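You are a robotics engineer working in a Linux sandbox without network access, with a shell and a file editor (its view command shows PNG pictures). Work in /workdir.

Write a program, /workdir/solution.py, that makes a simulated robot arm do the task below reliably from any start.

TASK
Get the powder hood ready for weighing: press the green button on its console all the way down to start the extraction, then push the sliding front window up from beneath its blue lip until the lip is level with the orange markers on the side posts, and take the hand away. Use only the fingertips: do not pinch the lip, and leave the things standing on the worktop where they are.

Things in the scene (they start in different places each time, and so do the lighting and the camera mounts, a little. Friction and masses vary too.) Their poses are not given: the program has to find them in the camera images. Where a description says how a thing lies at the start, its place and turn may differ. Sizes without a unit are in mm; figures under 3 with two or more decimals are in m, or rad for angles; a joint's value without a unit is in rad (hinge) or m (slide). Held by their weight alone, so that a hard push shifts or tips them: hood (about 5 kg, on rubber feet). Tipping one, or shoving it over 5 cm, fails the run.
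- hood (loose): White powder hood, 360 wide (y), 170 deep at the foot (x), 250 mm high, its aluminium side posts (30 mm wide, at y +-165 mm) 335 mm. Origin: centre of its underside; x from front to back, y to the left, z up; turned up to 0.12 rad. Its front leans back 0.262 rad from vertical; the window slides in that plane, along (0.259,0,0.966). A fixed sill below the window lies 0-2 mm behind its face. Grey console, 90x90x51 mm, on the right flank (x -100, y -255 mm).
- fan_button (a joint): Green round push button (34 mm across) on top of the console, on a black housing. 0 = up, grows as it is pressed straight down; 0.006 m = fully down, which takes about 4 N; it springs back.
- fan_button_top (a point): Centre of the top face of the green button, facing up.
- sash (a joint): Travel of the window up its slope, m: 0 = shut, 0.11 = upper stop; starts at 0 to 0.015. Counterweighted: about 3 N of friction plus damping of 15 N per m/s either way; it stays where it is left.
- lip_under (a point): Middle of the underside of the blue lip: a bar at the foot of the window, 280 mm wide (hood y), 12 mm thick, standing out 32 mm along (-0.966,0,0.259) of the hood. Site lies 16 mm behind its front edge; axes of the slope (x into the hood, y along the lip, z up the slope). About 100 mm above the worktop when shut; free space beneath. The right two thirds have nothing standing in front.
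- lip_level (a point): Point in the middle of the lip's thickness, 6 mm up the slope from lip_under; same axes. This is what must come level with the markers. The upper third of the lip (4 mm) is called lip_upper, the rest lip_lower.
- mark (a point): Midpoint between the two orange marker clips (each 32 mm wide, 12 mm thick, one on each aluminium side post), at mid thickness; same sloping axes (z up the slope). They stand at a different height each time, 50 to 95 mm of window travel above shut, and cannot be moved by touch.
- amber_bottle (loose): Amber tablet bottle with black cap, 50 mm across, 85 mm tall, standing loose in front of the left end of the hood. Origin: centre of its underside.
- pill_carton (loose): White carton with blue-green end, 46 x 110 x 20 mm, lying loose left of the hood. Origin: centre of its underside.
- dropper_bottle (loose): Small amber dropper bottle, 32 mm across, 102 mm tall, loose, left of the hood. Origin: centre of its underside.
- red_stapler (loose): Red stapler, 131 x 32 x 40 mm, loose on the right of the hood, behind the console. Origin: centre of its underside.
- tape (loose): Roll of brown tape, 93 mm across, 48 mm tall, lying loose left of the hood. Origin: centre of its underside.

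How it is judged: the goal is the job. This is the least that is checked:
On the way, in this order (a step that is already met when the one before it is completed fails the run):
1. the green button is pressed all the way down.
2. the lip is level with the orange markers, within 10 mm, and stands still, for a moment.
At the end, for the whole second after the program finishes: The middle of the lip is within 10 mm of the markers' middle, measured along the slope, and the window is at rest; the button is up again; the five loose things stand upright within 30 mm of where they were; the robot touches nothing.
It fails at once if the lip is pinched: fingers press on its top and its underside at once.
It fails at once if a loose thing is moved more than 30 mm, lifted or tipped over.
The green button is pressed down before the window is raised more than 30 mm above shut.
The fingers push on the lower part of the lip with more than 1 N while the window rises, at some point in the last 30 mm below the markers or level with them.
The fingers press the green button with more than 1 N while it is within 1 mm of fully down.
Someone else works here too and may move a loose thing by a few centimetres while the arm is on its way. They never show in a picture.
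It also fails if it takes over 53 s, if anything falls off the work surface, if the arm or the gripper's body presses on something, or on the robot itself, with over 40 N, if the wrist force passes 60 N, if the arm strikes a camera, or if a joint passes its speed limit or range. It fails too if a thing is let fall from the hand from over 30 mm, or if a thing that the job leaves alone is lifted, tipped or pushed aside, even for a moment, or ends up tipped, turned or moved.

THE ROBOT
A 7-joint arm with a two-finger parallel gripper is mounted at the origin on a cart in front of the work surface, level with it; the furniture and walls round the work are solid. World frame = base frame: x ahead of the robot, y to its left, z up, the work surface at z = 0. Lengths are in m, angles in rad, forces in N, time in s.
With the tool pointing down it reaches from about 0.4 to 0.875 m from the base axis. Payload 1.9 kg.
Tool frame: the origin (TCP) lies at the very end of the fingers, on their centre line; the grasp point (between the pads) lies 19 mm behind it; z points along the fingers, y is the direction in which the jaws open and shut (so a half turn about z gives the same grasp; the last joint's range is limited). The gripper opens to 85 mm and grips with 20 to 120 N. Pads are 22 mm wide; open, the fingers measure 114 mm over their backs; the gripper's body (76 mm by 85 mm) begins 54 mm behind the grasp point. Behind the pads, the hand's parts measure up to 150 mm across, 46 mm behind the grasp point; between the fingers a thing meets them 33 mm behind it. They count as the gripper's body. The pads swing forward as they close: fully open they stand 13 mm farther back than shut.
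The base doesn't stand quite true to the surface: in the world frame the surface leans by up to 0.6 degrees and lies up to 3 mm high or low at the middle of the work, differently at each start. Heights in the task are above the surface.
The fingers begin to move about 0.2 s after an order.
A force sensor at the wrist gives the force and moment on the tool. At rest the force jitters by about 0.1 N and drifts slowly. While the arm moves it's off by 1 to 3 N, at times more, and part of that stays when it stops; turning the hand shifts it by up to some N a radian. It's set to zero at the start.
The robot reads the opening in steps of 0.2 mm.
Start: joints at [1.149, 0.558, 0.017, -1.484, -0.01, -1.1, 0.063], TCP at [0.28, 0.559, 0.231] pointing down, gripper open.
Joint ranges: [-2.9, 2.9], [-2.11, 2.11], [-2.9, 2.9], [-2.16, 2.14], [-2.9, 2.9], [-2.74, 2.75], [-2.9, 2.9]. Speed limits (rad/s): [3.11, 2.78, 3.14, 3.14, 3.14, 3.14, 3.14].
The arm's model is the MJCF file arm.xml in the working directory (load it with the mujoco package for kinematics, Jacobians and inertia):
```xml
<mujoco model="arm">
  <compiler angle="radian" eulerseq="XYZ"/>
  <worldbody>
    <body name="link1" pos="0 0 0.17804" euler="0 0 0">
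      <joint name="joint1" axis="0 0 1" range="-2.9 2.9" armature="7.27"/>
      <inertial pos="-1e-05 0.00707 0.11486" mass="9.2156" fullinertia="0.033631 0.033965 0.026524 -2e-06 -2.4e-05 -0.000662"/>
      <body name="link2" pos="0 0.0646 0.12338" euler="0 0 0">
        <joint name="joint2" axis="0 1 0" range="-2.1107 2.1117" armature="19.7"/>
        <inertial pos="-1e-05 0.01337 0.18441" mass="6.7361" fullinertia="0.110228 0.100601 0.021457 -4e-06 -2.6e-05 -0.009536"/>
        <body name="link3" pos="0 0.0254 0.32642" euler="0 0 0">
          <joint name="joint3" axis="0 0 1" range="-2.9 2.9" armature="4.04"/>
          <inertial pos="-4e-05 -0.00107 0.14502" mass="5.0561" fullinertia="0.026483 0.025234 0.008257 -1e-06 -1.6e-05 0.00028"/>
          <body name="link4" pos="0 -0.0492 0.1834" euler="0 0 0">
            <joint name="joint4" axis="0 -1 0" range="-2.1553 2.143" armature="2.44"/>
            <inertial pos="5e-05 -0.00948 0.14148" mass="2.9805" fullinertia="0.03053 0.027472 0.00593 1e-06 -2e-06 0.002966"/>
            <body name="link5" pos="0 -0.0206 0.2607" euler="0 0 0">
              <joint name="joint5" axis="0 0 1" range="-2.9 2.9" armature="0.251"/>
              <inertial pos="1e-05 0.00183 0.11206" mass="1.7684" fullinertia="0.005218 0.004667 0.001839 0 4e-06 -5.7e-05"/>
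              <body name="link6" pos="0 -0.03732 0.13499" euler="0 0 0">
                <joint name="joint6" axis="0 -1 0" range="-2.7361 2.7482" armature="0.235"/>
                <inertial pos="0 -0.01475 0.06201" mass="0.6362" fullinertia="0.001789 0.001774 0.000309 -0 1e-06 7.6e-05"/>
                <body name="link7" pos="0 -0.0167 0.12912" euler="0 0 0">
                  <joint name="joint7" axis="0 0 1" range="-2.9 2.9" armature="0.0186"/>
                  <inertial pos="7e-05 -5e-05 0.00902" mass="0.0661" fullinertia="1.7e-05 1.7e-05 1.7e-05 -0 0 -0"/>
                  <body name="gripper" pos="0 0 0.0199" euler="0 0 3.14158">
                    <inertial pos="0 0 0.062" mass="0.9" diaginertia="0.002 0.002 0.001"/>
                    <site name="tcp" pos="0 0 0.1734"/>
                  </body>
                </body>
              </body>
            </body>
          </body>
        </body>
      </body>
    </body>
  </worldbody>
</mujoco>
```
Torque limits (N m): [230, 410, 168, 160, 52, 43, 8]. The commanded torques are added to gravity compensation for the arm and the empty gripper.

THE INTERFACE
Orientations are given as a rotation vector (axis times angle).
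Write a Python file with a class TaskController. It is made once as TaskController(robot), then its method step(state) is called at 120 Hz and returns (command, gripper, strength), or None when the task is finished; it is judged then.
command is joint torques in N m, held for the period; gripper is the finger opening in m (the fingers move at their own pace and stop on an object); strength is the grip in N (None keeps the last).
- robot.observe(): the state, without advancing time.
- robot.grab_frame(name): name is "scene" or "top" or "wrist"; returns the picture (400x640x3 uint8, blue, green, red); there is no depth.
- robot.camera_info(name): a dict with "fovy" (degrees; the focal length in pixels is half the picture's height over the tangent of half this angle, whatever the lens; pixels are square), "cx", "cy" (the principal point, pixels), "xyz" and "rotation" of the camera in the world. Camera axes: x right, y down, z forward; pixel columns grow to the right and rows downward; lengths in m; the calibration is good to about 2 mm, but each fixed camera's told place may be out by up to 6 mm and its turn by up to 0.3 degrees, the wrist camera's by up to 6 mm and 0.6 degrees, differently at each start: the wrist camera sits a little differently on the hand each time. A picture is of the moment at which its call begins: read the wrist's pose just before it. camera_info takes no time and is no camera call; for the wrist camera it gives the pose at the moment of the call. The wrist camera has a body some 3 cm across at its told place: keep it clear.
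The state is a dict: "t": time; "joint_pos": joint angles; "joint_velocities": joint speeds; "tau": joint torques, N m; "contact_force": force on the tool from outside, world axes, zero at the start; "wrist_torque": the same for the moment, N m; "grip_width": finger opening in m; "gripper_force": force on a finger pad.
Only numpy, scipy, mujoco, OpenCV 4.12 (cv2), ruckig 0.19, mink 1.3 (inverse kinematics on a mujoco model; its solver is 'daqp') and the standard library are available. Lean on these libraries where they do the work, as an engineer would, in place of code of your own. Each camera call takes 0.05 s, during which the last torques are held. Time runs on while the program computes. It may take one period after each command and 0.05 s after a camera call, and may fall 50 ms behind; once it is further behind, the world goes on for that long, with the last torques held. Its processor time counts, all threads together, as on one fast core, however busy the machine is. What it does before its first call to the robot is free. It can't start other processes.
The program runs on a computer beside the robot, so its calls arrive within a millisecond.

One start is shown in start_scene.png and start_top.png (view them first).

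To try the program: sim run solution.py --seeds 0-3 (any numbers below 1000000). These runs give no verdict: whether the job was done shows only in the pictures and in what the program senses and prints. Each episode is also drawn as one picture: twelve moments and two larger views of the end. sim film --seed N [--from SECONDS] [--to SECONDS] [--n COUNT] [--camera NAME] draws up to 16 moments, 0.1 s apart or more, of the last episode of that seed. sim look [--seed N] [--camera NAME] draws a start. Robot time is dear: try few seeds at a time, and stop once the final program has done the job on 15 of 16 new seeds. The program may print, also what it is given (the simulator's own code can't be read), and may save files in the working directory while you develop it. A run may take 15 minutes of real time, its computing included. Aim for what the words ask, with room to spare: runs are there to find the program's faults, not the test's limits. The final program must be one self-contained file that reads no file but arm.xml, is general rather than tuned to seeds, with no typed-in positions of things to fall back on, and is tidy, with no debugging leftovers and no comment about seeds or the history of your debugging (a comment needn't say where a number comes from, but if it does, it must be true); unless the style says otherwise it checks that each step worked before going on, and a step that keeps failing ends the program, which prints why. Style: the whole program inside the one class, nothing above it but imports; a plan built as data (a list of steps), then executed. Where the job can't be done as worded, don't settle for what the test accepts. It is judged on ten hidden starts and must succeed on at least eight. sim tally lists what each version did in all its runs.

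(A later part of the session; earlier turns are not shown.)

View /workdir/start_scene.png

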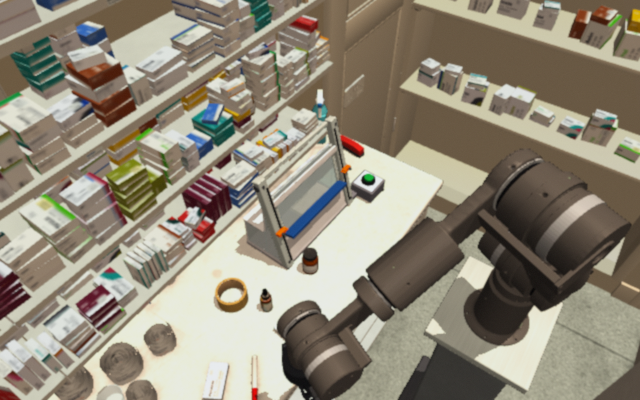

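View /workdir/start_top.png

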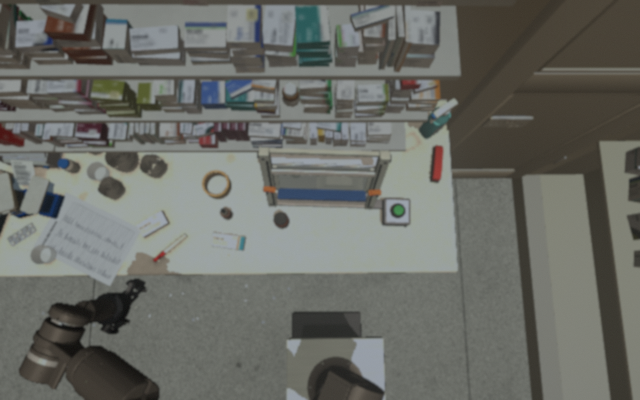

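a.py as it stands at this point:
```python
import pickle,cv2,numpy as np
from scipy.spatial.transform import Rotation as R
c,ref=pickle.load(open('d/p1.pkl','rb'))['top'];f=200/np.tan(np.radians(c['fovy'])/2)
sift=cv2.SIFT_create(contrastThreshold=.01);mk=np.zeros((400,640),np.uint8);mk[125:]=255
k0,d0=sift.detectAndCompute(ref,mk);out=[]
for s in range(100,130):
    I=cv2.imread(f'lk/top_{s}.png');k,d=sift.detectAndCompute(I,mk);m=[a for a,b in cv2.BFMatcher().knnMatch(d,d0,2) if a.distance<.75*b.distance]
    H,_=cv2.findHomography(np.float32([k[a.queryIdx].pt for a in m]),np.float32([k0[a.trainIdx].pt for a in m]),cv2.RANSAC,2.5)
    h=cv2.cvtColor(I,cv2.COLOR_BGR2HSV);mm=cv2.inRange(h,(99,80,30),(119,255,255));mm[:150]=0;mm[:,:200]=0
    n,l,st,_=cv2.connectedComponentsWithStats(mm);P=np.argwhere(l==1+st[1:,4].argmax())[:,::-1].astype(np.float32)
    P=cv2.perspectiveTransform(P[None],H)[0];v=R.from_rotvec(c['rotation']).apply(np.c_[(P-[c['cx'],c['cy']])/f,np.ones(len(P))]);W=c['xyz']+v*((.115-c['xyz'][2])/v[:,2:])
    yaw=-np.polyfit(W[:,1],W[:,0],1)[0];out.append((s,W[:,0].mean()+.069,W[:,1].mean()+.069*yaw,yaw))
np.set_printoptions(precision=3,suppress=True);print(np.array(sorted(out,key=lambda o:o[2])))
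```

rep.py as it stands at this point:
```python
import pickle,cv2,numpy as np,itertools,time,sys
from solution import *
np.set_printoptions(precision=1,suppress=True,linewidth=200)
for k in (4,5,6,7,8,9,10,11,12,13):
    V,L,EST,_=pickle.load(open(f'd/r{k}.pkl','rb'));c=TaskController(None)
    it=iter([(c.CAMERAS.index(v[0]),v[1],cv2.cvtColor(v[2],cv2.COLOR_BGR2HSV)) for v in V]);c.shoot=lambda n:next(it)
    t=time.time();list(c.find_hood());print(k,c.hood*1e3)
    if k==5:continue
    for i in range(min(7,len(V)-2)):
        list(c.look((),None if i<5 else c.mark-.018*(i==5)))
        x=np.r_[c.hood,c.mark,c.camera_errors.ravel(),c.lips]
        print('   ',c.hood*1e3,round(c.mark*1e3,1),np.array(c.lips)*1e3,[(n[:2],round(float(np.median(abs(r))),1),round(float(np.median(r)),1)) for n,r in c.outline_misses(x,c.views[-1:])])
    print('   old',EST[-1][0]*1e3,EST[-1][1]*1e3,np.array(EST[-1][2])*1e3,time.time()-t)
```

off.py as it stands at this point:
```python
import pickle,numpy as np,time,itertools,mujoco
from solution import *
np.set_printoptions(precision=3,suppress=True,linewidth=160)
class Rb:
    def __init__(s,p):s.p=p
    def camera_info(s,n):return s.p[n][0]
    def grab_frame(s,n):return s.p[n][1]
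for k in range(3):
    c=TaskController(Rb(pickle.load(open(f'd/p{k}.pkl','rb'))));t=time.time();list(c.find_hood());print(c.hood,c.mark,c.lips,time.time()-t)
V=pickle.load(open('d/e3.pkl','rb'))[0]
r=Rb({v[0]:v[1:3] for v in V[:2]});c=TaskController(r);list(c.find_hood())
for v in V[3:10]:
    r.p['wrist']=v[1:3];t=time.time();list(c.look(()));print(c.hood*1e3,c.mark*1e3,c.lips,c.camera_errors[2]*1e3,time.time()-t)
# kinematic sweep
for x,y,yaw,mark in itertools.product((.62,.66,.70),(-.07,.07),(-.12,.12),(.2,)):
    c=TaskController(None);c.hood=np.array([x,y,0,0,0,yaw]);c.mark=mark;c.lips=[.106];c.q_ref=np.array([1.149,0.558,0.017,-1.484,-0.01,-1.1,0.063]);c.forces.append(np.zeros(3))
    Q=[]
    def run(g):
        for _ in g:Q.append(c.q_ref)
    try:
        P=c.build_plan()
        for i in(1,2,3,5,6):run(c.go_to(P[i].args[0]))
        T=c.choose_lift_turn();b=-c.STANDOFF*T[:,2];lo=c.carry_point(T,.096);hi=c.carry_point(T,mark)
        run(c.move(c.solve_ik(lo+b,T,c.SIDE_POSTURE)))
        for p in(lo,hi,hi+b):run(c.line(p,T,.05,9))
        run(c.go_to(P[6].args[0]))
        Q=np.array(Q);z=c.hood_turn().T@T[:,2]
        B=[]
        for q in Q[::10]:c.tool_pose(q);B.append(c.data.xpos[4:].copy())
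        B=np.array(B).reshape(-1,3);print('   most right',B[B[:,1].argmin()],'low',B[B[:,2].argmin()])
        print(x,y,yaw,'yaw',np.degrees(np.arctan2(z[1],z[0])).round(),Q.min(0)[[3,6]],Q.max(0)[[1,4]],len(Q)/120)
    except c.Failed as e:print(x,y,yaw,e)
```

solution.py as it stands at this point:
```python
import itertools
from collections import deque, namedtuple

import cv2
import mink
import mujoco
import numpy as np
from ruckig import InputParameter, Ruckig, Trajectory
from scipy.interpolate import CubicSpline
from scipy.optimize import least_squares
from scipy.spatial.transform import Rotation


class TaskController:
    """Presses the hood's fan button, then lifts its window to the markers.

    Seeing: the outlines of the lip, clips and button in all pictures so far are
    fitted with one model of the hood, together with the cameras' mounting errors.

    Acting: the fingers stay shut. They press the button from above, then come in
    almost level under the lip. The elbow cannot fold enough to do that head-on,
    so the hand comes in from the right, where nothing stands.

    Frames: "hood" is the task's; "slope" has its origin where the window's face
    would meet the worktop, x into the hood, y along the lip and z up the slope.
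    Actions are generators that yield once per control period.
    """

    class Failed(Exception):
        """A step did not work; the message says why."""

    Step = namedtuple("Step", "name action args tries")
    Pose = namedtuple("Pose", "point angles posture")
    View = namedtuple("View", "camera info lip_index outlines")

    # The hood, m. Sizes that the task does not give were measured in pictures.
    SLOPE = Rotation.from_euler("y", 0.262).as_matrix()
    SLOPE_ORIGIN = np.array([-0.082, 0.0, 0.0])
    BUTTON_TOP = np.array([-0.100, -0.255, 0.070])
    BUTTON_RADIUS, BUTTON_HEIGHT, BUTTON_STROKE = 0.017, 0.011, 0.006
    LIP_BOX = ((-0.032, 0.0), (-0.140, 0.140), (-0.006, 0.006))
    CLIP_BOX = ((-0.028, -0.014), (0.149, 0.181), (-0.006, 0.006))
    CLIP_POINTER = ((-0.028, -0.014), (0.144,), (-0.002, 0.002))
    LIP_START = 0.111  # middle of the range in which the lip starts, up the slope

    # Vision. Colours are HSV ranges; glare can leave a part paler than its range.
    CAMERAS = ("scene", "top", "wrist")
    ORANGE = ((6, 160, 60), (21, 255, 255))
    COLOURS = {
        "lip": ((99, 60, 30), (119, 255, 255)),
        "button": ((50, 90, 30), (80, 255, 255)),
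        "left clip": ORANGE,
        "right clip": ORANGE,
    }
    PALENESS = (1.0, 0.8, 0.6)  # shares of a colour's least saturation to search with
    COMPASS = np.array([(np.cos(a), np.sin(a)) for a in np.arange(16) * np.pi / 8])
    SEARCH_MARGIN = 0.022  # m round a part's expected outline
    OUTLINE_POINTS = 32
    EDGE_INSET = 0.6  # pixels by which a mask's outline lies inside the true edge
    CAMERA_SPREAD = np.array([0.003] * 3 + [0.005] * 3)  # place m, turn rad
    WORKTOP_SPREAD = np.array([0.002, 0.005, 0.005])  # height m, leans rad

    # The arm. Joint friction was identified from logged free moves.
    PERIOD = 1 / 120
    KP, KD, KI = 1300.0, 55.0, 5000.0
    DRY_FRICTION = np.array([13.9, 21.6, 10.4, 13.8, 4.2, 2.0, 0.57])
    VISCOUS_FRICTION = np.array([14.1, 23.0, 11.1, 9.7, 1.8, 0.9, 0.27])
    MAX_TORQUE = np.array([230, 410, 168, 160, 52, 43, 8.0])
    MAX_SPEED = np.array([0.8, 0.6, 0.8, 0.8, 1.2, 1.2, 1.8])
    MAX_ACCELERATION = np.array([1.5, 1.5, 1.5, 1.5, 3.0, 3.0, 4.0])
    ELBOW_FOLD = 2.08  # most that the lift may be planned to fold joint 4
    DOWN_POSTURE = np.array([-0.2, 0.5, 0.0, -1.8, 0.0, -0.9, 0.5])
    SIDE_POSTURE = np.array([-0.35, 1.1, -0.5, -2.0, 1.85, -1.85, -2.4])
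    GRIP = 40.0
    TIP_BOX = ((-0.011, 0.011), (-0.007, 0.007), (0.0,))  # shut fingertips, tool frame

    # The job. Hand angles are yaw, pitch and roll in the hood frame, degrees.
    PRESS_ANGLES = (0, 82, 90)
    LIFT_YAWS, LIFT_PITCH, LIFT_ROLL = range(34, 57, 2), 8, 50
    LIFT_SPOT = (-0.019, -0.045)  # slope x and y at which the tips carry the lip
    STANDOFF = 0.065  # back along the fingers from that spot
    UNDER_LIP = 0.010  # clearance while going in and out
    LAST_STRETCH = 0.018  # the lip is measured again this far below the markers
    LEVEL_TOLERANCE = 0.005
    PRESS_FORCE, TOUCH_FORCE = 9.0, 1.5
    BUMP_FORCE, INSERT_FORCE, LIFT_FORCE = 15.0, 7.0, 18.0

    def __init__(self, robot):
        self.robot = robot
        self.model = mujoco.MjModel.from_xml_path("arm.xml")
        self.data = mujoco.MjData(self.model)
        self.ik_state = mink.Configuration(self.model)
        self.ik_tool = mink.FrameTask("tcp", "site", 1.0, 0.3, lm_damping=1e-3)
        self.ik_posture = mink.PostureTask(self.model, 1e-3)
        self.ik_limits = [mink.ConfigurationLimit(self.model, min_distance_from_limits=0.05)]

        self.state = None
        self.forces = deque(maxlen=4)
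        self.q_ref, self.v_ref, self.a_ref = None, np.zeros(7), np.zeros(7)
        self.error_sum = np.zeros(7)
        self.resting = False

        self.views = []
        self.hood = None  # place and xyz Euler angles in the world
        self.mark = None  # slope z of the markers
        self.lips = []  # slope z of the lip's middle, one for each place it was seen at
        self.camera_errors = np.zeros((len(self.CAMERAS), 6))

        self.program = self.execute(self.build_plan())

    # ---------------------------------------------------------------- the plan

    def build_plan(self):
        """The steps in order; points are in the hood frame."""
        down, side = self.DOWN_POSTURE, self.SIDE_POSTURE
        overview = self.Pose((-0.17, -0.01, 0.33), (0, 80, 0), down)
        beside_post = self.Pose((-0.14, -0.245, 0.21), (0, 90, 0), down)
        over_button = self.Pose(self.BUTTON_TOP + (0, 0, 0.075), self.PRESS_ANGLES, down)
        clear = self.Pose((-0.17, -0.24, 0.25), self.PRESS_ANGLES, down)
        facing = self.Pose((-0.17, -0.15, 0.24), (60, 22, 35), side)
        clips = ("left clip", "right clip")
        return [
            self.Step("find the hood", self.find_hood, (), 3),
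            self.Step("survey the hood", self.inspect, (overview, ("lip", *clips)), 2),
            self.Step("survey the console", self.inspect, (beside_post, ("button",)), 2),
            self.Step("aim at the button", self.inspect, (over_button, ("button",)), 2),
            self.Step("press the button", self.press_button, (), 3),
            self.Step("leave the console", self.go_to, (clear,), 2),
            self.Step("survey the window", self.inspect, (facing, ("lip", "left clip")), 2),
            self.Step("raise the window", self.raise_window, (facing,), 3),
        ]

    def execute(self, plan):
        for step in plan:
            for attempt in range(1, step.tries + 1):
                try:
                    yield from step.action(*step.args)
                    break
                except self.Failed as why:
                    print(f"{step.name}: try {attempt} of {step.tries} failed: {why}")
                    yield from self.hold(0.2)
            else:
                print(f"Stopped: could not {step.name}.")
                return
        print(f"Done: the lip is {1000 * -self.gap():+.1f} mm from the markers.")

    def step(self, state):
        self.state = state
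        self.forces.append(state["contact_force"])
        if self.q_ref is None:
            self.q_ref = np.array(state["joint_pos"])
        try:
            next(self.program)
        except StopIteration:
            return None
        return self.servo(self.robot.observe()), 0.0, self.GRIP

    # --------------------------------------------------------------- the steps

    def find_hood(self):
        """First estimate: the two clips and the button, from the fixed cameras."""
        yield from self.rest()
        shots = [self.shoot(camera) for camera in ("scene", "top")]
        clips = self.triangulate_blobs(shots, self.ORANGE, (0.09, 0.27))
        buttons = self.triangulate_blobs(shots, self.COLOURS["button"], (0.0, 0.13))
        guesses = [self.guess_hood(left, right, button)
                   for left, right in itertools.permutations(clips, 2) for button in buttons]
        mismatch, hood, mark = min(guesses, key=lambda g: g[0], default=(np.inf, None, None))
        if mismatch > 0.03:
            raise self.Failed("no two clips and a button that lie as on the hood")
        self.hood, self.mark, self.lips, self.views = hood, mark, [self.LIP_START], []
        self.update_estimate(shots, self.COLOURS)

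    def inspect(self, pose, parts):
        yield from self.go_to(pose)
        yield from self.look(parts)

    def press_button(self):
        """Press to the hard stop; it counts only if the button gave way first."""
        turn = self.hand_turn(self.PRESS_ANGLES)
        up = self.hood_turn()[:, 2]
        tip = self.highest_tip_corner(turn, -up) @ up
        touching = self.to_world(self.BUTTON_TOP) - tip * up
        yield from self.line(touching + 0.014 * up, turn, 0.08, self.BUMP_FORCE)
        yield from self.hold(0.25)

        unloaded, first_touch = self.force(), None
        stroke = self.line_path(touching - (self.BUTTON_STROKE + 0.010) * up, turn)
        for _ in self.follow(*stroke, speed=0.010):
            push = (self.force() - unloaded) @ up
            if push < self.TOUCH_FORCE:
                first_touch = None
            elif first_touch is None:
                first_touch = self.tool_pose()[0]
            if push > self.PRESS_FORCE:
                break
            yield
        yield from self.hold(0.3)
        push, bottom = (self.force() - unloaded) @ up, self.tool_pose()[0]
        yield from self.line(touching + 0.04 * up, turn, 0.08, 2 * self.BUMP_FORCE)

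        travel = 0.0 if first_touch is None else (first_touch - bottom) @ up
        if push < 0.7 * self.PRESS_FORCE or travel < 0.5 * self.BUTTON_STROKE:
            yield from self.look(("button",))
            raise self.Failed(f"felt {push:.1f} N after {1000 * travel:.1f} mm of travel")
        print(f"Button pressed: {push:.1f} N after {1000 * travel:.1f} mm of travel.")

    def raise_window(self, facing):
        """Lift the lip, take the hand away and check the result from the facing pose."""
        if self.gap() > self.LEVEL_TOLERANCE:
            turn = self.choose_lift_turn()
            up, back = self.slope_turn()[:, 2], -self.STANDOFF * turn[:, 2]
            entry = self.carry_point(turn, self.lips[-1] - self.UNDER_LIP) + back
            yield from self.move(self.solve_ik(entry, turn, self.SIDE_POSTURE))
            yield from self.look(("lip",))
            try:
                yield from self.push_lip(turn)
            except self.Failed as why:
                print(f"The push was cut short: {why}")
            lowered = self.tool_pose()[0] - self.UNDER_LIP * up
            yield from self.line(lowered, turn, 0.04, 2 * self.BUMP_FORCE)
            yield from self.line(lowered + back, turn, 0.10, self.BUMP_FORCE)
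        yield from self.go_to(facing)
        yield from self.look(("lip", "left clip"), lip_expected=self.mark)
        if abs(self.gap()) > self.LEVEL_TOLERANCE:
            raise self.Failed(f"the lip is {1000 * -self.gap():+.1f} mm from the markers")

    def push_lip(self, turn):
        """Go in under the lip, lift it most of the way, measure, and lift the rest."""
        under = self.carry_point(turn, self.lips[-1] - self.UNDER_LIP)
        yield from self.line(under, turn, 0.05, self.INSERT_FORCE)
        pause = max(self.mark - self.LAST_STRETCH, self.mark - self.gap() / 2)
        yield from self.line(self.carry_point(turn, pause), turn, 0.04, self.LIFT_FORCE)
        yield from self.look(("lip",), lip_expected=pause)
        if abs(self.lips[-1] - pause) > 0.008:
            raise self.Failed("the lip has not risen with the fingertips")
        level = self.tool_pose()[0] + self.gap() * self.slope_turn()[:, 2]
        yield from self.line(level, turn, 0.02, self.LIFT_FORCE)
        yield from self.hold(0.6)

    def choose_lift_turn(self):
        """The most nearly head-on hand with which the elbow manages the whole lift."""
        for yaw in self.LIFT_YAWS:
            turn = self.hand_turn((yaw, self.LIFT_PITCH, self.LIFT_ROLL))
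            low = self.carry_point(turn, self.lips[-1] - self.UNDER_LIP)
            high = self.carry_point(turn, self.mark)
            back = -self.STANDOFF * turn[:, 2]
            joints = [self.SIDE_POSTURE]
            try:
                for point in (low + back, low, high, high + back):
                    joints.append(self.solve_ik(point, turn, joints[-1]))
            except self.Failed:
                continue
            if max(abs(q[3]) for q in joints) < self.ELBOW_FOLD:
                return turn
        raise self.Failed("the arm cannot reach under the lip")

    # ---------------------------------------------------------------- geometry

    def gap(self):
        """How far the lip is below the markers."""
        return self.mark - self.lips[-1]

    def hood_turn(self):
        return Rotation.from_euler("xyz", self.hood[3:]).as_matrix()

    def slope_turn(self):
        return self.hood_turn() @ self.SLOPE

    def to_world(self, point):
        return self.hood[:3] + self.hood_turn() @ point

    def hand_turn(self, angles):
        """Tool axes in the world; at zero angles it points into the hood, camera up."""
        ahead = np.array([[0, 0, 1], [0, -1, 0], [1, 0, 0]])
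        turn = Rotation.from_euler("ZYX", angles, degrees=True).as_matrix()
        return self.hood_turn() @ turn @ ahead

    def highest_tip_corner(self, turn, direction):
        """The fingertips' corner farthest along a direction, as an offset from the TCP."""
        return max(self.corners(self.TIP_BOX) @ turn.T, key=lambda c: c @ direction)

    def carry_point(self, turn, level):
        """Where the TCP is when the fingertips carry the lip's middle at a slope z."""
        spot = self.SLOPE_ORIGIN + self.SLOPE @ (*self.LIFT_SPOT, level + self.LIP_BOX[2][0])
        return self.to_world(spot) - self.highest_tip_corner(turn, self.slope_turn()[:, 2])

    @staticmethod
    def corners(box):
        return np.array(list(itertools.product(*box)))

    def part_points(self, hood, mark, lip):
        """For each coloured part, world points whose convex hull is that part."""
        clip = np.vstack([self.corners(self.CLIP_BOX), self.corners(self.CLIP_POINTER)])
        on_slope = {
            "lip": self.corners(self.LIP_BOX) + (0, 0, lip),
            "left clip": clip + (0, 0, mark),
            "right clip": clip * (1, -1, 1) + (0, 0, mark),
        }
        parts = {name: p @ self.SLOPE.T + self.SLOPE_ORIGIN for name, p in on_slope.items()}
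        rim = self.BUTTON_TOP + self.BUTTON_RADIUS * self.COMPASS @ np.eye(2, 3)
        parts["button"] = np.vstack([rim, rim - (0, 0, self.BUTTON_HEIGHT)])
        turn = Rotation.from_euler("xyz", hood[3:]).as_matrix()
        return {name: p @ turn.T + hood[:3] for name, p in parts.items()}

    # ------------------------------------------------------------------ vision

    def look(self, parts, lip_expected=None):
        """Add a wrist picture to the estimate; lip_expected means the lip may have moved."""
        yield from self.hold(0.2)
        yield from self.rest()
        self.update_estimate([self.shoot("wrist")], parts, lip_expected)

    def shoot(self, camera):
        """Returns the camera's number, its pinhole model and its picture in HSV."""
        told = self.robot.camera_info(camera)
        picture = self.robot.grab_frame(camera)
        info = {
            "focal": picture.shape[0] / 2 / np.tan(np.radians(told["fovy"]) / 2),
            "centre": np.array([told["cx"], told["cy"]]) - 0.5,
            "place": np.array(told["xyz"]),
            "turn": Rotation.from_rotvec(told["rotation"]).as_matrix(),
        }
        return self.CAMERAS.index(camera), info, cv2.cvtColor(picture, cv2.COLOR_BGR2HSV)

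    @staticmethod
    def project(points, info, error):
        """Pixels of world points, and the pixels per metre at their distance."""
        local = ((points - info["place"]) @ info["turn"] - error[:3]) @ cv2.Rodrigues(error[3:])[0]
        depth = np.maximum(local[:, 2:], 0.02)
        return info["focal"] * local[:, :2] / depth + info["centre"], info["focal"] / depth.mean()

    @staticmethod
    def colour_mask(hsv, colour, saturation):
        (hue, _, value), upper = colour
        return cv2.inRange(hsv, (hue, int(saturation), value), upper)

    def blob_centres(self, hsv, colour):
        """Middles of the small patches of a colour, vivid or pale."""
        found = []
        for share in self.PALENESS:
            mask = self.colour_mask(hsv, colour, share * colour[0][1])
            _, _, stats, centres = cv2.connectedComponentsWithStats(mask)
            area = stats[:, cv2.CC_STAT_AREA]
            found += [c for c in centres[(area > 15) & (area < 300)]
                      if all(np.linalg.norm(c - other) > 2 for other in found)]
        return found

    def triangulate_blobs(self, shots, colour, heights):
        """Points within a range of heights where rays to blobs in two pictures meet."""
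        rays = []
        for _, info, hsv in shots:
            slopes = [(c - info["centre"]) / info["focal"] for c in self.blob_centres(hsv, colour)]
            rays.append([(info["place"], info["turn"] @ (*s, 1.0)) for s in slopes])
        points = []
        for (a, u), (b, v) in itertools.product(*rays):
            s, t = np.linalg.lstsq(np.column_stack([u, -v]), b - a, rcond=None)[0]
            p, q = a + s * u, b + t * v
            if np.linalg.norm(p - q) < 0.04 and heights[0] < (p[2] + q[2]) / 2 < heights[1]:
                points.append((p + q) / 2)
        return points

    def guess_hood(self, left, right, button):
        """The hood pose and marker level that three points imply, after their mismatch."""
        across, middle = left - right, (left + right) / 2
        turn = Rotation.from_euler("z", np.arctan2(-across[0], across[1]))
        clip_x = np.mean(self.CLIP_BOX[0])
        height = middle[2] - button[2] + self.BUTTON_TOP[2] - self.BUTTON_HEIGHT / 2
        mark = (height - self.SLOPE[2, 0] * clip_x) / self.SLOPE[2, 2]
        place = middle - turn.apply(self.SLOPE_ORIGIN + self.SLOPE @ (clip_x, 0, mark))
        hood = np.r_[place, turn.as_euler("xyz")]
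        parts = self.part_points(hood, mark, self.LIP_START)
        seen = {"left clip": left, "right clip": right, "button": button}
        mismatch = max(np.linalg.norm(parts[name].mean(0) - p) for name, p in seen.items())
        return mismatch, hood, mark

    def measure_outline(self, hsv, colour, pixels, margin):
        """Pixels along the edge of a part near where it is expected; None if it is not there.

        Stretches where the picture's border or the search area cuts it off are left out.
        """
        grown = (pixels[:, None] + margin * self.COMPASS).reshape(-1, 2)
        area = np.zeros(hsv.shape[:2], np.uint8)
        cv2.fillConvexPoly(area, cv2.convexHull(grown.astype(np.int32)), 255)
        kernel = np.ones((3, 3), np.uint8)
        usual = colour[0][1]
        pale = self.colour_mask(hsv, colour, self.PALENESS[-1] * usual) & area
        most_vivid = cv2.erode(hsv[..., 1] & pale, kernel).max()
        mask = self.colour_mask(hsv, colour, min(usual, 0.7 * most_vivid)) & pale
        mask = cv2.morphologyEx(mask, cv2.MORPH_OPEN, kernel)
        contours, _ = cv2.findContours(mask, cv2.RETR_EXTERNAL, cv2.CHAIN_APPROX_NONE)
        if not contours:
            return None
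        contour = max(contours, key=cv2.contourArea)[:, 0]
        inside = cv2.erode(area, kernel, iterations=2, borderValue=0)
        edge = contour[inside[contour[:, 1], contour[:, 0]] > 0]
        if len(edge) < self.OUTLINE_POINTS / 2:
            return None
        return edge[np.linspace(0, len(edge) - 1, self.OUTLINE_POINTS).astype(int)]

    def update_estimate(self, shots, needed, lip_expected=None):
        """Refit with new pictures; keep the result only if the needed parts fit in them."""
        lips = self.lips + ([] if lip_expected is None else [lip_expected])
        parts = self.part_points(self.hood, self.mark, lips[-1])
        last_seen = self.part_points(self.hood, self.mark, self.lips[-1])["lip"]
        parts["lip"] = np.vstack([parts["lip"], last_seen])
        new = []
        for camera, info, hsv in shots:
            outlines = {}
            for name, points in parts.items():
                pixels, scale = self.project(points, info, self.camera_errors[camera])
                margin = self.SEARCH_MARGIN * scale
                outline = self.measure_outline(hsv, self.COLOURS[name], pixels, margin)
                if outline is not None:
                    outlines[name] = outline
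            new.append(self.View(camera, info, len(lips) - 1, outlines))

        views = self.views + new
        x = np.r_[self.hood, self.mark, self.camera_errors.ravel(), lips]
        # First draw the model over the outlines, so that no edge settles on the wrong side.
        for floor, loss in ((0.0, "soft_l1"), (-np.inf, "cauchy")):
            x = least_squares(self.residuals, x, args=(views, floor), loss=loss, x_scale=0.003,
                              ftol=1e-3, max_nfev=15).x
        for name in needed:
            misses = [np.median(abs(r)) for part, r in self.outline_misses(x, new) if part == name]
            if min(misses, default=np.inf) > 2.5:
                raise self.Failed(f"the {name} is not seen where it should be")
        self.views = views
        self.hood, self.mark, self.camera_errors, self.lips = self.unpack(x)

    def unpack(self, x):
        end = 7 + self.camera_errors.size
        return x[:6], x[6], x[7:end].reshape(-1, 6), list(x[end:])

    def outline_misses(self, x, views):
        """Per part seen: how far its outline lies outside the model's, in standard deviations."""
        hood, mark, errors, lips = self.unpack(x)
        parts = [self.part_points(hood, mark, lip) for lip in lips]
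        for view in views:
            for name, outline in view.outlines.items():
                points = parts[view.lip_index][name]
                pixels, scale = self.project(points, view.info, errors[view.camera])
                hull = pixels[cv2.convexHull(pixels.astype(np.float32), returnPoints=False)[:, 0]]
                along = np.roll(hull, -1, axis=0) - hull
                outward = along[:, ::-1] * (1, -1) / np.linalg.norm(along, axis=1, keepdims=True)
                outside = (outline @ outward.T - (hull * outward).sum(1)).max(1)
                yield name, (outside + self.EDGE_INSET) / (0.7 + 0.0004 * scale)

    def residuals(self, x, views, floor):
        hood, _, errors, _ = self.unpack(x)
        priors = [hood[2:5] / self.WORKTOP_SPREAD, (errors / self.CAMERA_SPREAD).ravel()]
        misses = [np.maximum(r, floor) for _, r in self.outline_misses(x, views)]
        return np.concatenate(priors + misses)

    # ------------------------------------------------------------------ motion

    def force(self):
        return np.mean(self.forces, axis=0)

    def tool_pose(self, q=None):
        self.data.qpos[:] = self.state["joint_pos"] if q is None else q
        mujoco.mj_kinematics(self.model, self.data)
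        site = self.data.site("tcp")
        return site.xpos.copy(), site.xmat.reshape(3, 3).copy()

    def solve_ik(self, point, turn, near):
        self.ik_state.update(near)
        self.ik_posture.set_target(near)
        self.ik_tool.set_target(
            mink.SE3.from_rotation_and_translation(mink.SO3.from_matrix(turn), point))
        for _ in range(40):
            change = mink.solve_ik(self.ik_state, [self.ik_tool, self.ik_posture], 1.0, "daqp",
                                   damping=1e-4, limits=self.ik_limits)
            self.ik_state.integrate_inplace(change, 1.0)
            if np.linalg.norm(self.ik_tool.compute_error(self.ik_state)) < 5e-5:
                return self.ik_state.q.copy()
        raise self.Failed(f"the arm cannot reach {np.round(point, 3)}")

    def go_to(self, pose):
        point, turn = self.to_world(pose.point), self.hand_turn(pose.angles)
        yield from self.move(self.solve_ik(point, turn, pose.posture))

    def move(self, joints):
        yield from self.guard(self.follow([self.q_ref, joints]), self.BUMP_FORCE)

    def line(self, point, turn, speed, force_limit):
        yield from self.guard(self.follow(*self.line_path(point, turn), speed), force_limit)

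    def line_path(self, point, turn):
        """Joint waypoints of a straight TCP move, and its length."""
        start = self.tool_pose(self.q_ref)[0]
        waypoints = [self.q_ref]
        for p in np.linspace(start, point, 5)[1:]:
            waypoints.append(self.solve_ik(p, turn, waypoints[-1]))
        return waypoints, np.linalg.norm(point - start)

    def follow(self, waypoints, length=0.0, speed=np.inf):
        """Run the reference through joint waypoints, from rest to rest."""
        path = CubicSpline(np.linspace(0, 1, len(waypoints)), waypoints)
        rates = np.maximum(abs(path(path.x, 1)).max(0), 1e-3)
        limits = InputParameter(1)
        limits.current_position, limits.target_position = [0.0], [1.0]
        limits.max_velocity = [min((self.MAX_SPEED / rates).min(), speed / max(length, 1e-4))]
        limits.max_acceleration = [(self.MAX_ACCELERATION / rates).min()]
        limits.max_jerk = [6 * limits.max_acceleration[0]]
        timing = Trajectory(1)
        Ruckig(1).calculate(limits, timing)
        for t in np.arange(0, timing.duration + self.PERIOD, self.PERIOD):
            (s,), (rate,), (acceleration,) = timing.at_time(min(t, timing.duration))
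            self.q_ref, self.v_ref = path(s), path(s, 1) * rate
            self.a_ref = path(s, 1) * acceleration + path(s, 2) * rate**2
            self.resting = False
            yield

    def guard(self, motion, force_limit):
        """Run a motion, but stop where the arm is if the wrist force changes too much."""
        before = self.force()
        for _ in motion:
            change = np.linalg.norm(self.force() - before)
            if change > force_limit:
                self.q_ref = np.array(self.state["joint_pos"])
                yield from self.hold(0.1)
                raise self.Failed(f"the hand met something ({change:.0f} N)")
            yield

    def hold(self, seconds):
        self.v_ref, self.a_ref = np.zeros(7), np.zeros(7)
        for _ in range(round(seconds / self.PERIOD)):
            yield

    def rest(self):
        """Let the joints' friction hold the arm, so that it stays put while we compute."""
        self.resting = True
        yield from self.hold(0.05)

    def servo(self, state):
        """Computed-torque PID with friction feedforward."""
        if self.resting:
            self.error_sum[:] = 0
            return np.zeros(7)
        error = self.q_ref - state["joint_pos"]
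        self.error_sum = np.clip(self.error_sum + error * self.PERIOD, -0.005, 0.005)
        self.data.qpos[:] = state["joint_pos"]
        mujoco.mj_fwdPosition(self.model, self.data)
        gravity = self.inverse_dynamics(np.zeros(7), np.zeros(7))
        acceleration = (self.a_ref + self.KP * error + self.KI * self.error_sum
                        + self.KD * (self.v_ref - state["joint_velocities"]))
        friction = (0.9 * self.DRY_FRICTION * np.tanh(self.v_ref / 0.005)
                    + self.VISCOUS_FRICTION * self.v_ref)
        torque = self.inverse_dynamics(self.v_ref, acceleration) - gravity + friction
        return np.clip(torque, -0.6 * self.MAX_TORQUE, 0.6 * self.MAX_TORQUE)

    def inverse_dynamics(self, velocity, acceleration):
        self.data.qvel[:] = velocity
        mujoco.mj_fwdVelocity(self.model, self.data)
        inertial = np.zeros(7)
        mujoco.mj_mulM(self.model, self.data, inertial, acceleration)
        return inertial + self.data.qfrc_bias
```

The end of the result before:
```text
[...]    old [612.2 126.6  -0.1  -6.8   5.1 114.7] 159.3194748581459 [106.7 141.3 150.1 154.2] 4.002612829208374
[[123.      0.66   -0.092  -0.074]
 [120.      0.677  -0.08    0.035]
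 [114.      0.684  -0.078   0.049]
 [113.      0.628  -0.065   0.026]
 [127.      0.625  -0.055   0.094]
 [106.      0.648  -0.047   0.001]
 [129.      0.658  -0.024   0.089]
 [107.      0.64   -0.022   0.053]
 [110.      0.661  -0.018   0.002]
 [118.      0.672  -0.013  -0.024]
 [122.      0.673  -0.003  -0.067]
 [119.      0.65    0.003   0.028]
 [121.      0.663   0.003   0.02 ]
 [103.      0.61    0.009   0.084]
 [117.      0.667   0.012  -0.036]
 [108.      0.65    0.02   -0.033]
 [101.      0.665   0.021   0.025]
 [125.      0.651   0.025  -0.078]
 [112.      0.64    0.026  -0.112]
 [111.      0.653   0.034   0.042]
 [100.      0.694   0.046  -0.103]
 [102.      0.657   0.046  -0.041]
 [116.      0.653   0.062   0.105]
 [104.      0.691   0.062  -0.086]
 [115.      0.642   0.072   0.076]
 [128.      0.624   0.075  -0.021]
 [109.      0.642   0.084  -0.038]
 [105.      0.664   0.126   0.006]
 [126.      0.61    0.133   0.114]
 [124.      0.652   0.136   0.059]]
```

```bash
cd /workdir; cat > a.py <<'E'
import pickle,cv2,numpy as np,itertools,time
from solution import *
np.set_printoptions(precision=1,suppress=True,linewidth=160)
CS=[]
for k in (4,6,7,8,10,11):
    V,L,EST,_=pickle.load(open(f'd/r{k}.pkl','rb'));c=TaskController(None)
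    it=iter([(c.CAMERAS.index(v[0]),v[1],cv2.cvtColor(v[2],cv2.COLOR_BGR2HSV)) for v in V]);c.shoot=lambda n:next(it)
    list(c.find_hood())
    for i in range(7):list(c.look((),(None if i<5 else c.mark-.018*(i==5))))
    L=np.array(L);c.bottom=L[np.where(L[:,0]<11,L[:,6],1).argmin(),4:7];c.top=L[(L[:,0]>17)&(L[:,0]<21.5)];CS.append(c)
X=[np.r_[c.hood,c.mark,c.camera_errors.ravel(),c.lips] for c in CS]
def f(z):
    g=z[:10];T=TaskController
    T.SLOPE_ORIGIN=np.array([g[0],0,0]);T.BUTTON_TOP=np.array([-.1,-.255,g[1]]);T.BUTTON_HEIGHT=g[2];T.CLIP_BOX=((g[3],g[4]),(.149,.181),(-g[8],g[8]));T.CLIP_POINTER=((g[3],g[4]),(g[5],),(-.002,.002));T.LIP_BOX=((-.032,g[6]),(-.14,.14),(-g[9],g[9]));T.EDGE_INSET=g[7]*1e3
    return np.concatenate([c.residuals(x,c.views,-np.inf) for c,x in zip(CS,z[10:].reshape(len(CS),-1))])
r=least_squares(f,np.r_[-.082,.070,.011,-.028,-.014,.144,0,.0006,.006,.006,np.ravel(X)],loss='cauchy',x_scale=.003,max_nfev=20)
print(r.x[:10]*1e3)
for c,x in zip(CS,r.x[10:].reshape(len(CS),-1)):
    c.hood=x[:6];print(x[:7]*1e3,x[-3:]*1e3,'tcp at bottom',c.hood_turn().T@(c.bottom-x[:3])*1e3)
E
python a.py &
cat > b.py <<'E'
from solution import *
c=TaskController(None);c.mark=.2;c.lips=[.104];c.LIFT_YAWS=range(0,70,2)
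for pitch in(8,30,40,50):
  c.LIFT_PITCH=pitch
  for x in(.61,.65,.69):
    o=[]
    for y in(0,.07,.14):
      for yaw in(-.12,0,.12):
        c.hood=np.array([x,y,0,0,0,yaw])
        try:z=c.hood_turn().T@c.choose_lift_turn()[:,2];o.append(round(np.degrees(np.arctan2(z[1],z[0]))))
        except c.Failed:o.append(None)
    print(pitch,x,o)
E
python b.py; wait
```

```text
8 0.61 [48, 40, 32, 54, 46, 38, 62, 54, 46]
8 0.65 [44, 36, 28, 50, 42, 34, 56, 48, 40]
8 0.69 [40, 32, 24, 46, 38, 30, 52, 44, 36]
30 0.61 [48, 40, 30, 56, 48, 38, 62, 54, 44]
30 0.65 [44, 34, 26, 50, 42, 32, 56, 48, 38]
30 0.69 [38, 28, 20, 44, 36, 26, 50, 42, 32]
40 0.61 [46, 36, 28, 54, 44, 36, 60, 52, 42]
40 0.65 [40, 32, 22, 46, 38, 30, 52, 44, 36]
40 0.69 [32, 24, 14, 40, 30, 22, 44, 36, 26]
50 0.61 [42, 32, 24, 50, 40, 32, 54, 46, 36]
50 0.65 [32, 22, 12, 38, 30, 20, 44, 34, 24]
50 0.69 [24, 16, 6, 34, 26, 16, 42, 34, 24]
[-82.4  69.2   8.3 -27.3 -13.1 144.6   3.    0.5   5.4   5.7]
[627.3  41.1  -0.4   6.9  -2.2 -97.6 188.5] [114.9 170.9 188.2] tcp at bottom [ -99.6 -254.9   66.4]
[678.8 -29.6  -1.2   1.6 -10.1  20.9 174.7] [107.  156.8 174.5] tcp at bottom [-100.1 -254.7   65.9]
[638.   65.4   2.9  -1.8   5.5 106.5 167.9] [114.8 150.3 167.7] tcp at bottom [-100.2 -255.5   66.3]
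[682.2  35.7  -1.    7.6   1.  -49.7 172.9] [106.8 155.2 173.2] tcp at bottom [ -99.7 -255.3   66.2]
[654.9  -8.2   2.4   0.2   7.6 -29.2 183.5] [120.1 165.5 183.5] tcp at bottom [ -99.9 -255.5   65.6]
[670.3  -9.    0.2  -4.   -3.3 -68.3 178.8] [118.6 160.9 179.2] tcp at bottom [ -99.9 -255.4   66.8]
```

```bash
cd /workdir; python - <<'E'
s=open('solution.py').read()
def rep(a,b):
    global s
    assert s.count(a)==1,a
    s=s.replace(a,b)
rep("LIP_BOX = ((-0.032, 0.0), (-0.140, 0.140), (-0.006, 0.006))","LIP_BOX = ((-0.032, 0.003), (-0.140, 0.140), (-0.006, 0.006))  # seen into the glass")
rep("EDGE_INSET = 0.6","EDGE_INSET = 0.5")
rep("0.017, 0.011, 0.006","0.017, 0.009, 0.006")
rep("""            for attempt in range(1, step.tries + 1):
                try:
""","""            for attempt in range(step.tries):
                self.attempt = attempt
                try:
""")
rep("try {attempt} of","try {attempt + 1} of")
rep("        self.program = self.execute","        self.attempt = 0  # failed tries of the current step\n        self.program = self.execute")
rep("""    def inspect(self, pose, parts):
        yield from self.go_to(pose)
        yield from self.look(parts)
""","""    def inspect(self, pose, parts, lip_expected=None):
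        \"\"\"Look from a pose; later tries look from higher up, past glare and clutter.\"\"\"
        yield from self.go_to(pose._replace(point=np.add(pose.point, (0, 0, 0.025 * self.attempt))))
        yield from self.look(parts, lip_expected)
""")
rep("""        yield from self.go_to(facing)
        yield from self.look(("lip", "left clip"), lip_expected=self.mark)
""","""        yield from self.inspect(facing, ("lip",), lip_expected=self.mark)
""")
rep("""            yield from self.look(("lip",))
            try""","""            yield from self.look(())
            try""")
rep("""(facing, ("lip", "left clip")), 2)""","""(facing, ("lip",)), 3)""")
rep("""*clips)), 2)""","""*clips)), 3)""")
rep("""(beside_post, ("button",)), 2)""","""(beside_post, ("button",)), 3)""")
rep("""(over_button, ("button",)), 2)""","""(over_button, ("button",)), 3)""")
old=s[s.index("        pause = max("):s.index("        yield from self.line(level, turn")]
rep(old,"""        level = self.carry_point(turn, self.mark)
        if self.gap() > self.LAST_STRETCH + self.LEVEL_TOLERANCE:
            pause = self.mark - self.LAST_STRETCH
            yield from self.line(self.carry_point(turn, pause), turn, 0.04, self.LIFT_FORCE)
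            yield from self.look(("lip",), lip_expected=pause)
            if abs(self.lips[-1] - pause) > 0.008:
                raise self.Failed("the lip has not risen with the fingertips")
            level = self.tool_pose()[0] + self.gap() * self.slope_turn()[:, 2]
""")
open('solution.py','w').write(s)
s=open('off.py').read()
s=s[:s.index("for k in range(3)")]+s[s.index("# kinematic"):].replace("(.62,.66,.70),(-.07,.07),(-.12,.12)","(.605,.70),(-.11,0,.07,.14),(-.12,0,.12)").replace("print('   most right',B[B[:,1].argmin()],'low',B[B[:,2].argmin()])","print(B[B[:,1].argmin()],end=' ')")
open('off.py','w').write(s)
E
python off.py; python rep.py | grep -B1 old
```

```text
[ 0.253 -0.485  0.366] 0.605 -0.11 -0.12 yaw 34.0 [-2.068 -2.306] [1.306 1.904] 16.125
[ 0.3   -0.524  0.367] 0.605 -0.11 0 yaw 34.0 [-1.931 -2.208] [1.291 1.809] 16.116666666666667
[ 0.352 -0.557  0.368] 0.605 -0.11 0.12 yaw 34.0 [-1.903 -2.117] [1.286 1.725] 16.191666666666666
[ 0.253 -0.376  0.365] 0.605 0 -0.12 yaw 48.0 [-2.055 -2.342] [1.295 1.821] 15.875
[ 0.3   -0.415  0.366] 0.605 0 0 yaw 40.0 [-2.054 -2.328] [1.292 1.833] 15.816666666666666
[ 0.352 -0.448  0.367] 0.605 0 0.12 yaw 34.0 [-2.02  -2.289] [1.283 1.819] 15.958333333333334
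[ 0.256 -0.307  0.333] 0.605 0.07 -0.12 yaw 54.0 [-2.082 -2.367] [1.283 1.829] 16.675
[ 0.3   -0.345  0.366] 0.605 0.07 0 yaw 48.0 [-2.048 -2.331] [1.276 1.81 ] 15.775
[ 0.352 -0.378  0.366] 0.605 0.07 0.12 yaw 40.0 [-2.047 -2.317] [1.273 1.821] 15.716666666666667
0.605 0.14 -0.12 the arm cannot reach [0.418 0.011 0.24 ]
[ 0.3   -0.275  0.365] 0.605 0.14 0 yaw 54.0 [-2.059 -2.333] [1.257 1.827] 15.958333333333334
[ 0.352 -0.308  0.366] 0.605 0.14 0.12 yaw 46.0 [-2.059 -2.321] [1.255 1.836] 15.641666666666667
[ 0.347 -0.483  0.369] 0.7 -0.11 -0.12 yaw 34.0 [-1.939 -2.098] [1.233 2.04 ] 15.966666666666667
[ 0.394 -0.522  0.37 ] 0.7 -0.11 0 yaw 34.0 [-1.794 -2.01 ] [1.239 1.928] 16.058333333333334
[ 0.445 -0.555  0.371] 0.7 -0.11 0.12 yaw 34.0 [-1.725 -1.924] [1.251 1.824] 16.2
[ 0.347 -0.374  0.368] 0.7 0 -0.12 yaw 38.0 [-2.073 -2.213] [1.226 2.103] 15.716666666666667
[ 0.394 -0.413  0.369] 0.7 0 0 yaw 34.0 [-2.002 -2.159] [1.222 2.047] 15.85
[ 0.446 -0.446  0.37 ] 0.7 0 0.12 yaw 34.0 [-1.859 -2.065] [1.223 1.93 ] 15.883333333333333
[ 0.347 -0.304  0.368] 0.7 0.07 -0.12 yaw 46.0 [-2.046 -2.209] [1.214 2.064] 15.716666666666667
[ 0.395 -0.343  0.369] 0.7 0.07 0 yaw 38.0 [-2.046 -2.199] [1.213 2.074] 15.633333333333333
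[ 0.446 -0.376  0.369] 0.7 0.07 0.12 yaw 34.0 [-1.975 -2.144] [1.21  2.018] 15.733333333333333
[ 0.347 -0.234  0.368] 0.7 0.14 -0.12 yaw 50.0 [-2.074 -2.231] [1.201 2.102] 15.783333333333333
[ 0.395 -0.273  0.369] 0.7 0.14 0 yaw 42.0 [-2.075 -2.224] [1.2  2.11] 15.591666666666667
[ 0.446 -0.307  0.369] 0.7 0.14 0.12 yaw 34.0 [-2.075 -2.214] [1.199 2.121] 15.65
    [626.5  41.6  -0.6   9.2   4.9 -96.5] 187.9 [114.3 169.9 187.3] [('li', 0.3, -0.2), ('le', 0.6, -0.6), ('ri', 0.6, -0.4)]
   old [628.2  41.8  -1.5   9.9   2.5 -99.9] 189.480752285904 [116.1 172.2 189.4] 3.6445999145507812
--
    [678.3 -29.5  -1.1   4.4  -3.6  20.3] 173.9 [106.  155.4 173.3] [('li', 0.2, -0.2), ('le', 0.6, -0.6), ('ri', 0.4, -0.4)]
   old [678.9 -29.3  -3.6   3.3  -0.8  19.1] 176.28344085034985 [108.9 158.4 176.1] 4.218126535415649
--
    [637.5  65.4   2.8   0.8  12.7 105.8] 167.2 [113.9 149.  166.6] [('li', 0.3, -0.3), ('le', 0.8, -0.8), ('ri', 0.4, -0.4)]
   old [638.   65.6  -0.3  -0.5  13.7 104.2] 170.05573559981164 [117.4 152.5 170.3] 3.707260847091675
--
    [681.9  35.9  -0.8  10.9   6.8 -50.5] 172.1 [105.7 153.7 171.9] [('li', 0.2, -0.1), ('le', 0.9, -0.9), ('ri', 0.5, -0.5)]
   old [682.7  35.9  -2.9  10.    9.9 -53.4] 173.9972832829053 [108.2 156.1 174. ] 4.348257780075073
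--
    [652.1  22.1   1.4  -3.    2.   37.9] 161.5 [117.1] [('li', 0.4, -0.4), ('le', 0.6, -0.6), ('ri', 0.5, -0.5)]
   old [652.7  21.6   0.6  -3.3   0.2  36.4] 160.58831625094567 [118.] 2.5478334426879883
--
    [654.5  -8.1   2.7   3.5  13.2 -29.6] 182.7 [119.  164.1 182.3] [('li', 0.3, -0.3), ('le', 0.7, -0.7), ('ri', 0.5, -0.5)]
   old [654.7  -8.2   3.    1.5  13.4 -30.2] 182.1957809562343 [118.7 164.  181.8] 4.646856307983398
--
    [669.7  -8.8   0.3  -1.2   3.3 -68.4] 178.0 [117.7 159.7 178.1] [('li', 0.3, -0.3), ('le', 0.6, -0.6), ('ri', 0.6, -0.5)]
   old [670.4  -8.8   1.2  -2.    0.7 -70.4] 177.14812926629153 [116.7 158.7 177.5] 3.706671953201294
--
    [661.2 -99.9   2.    7.    9.6 -75.6] 191.2 [107.3 172.8 190.9] [('li', 0.2, -0.2), ('le', 0.8, -0.8), ('ri', 0.4, -0.4)]
   old [661.6 -99.8   2.5   5.1   7.1 -76.1] 190.86603508915002 [107.1 172.6 190.6] 5.294616460800171
--
    [611.7 126.2  -0.6  -6.3   8.6 115.5] 159.8 [106.9 141.5 141.3] [('li', 0.3, -0.2), ('le', 0.5, -0.4), ('ri', 0.5, -0.4)]
   old [612.2 126.6  -0.1  -6.8   5.1 114.7] 159.3194748581459 [106.7 141.3 150.1 154.2] 5.549438238143921
```

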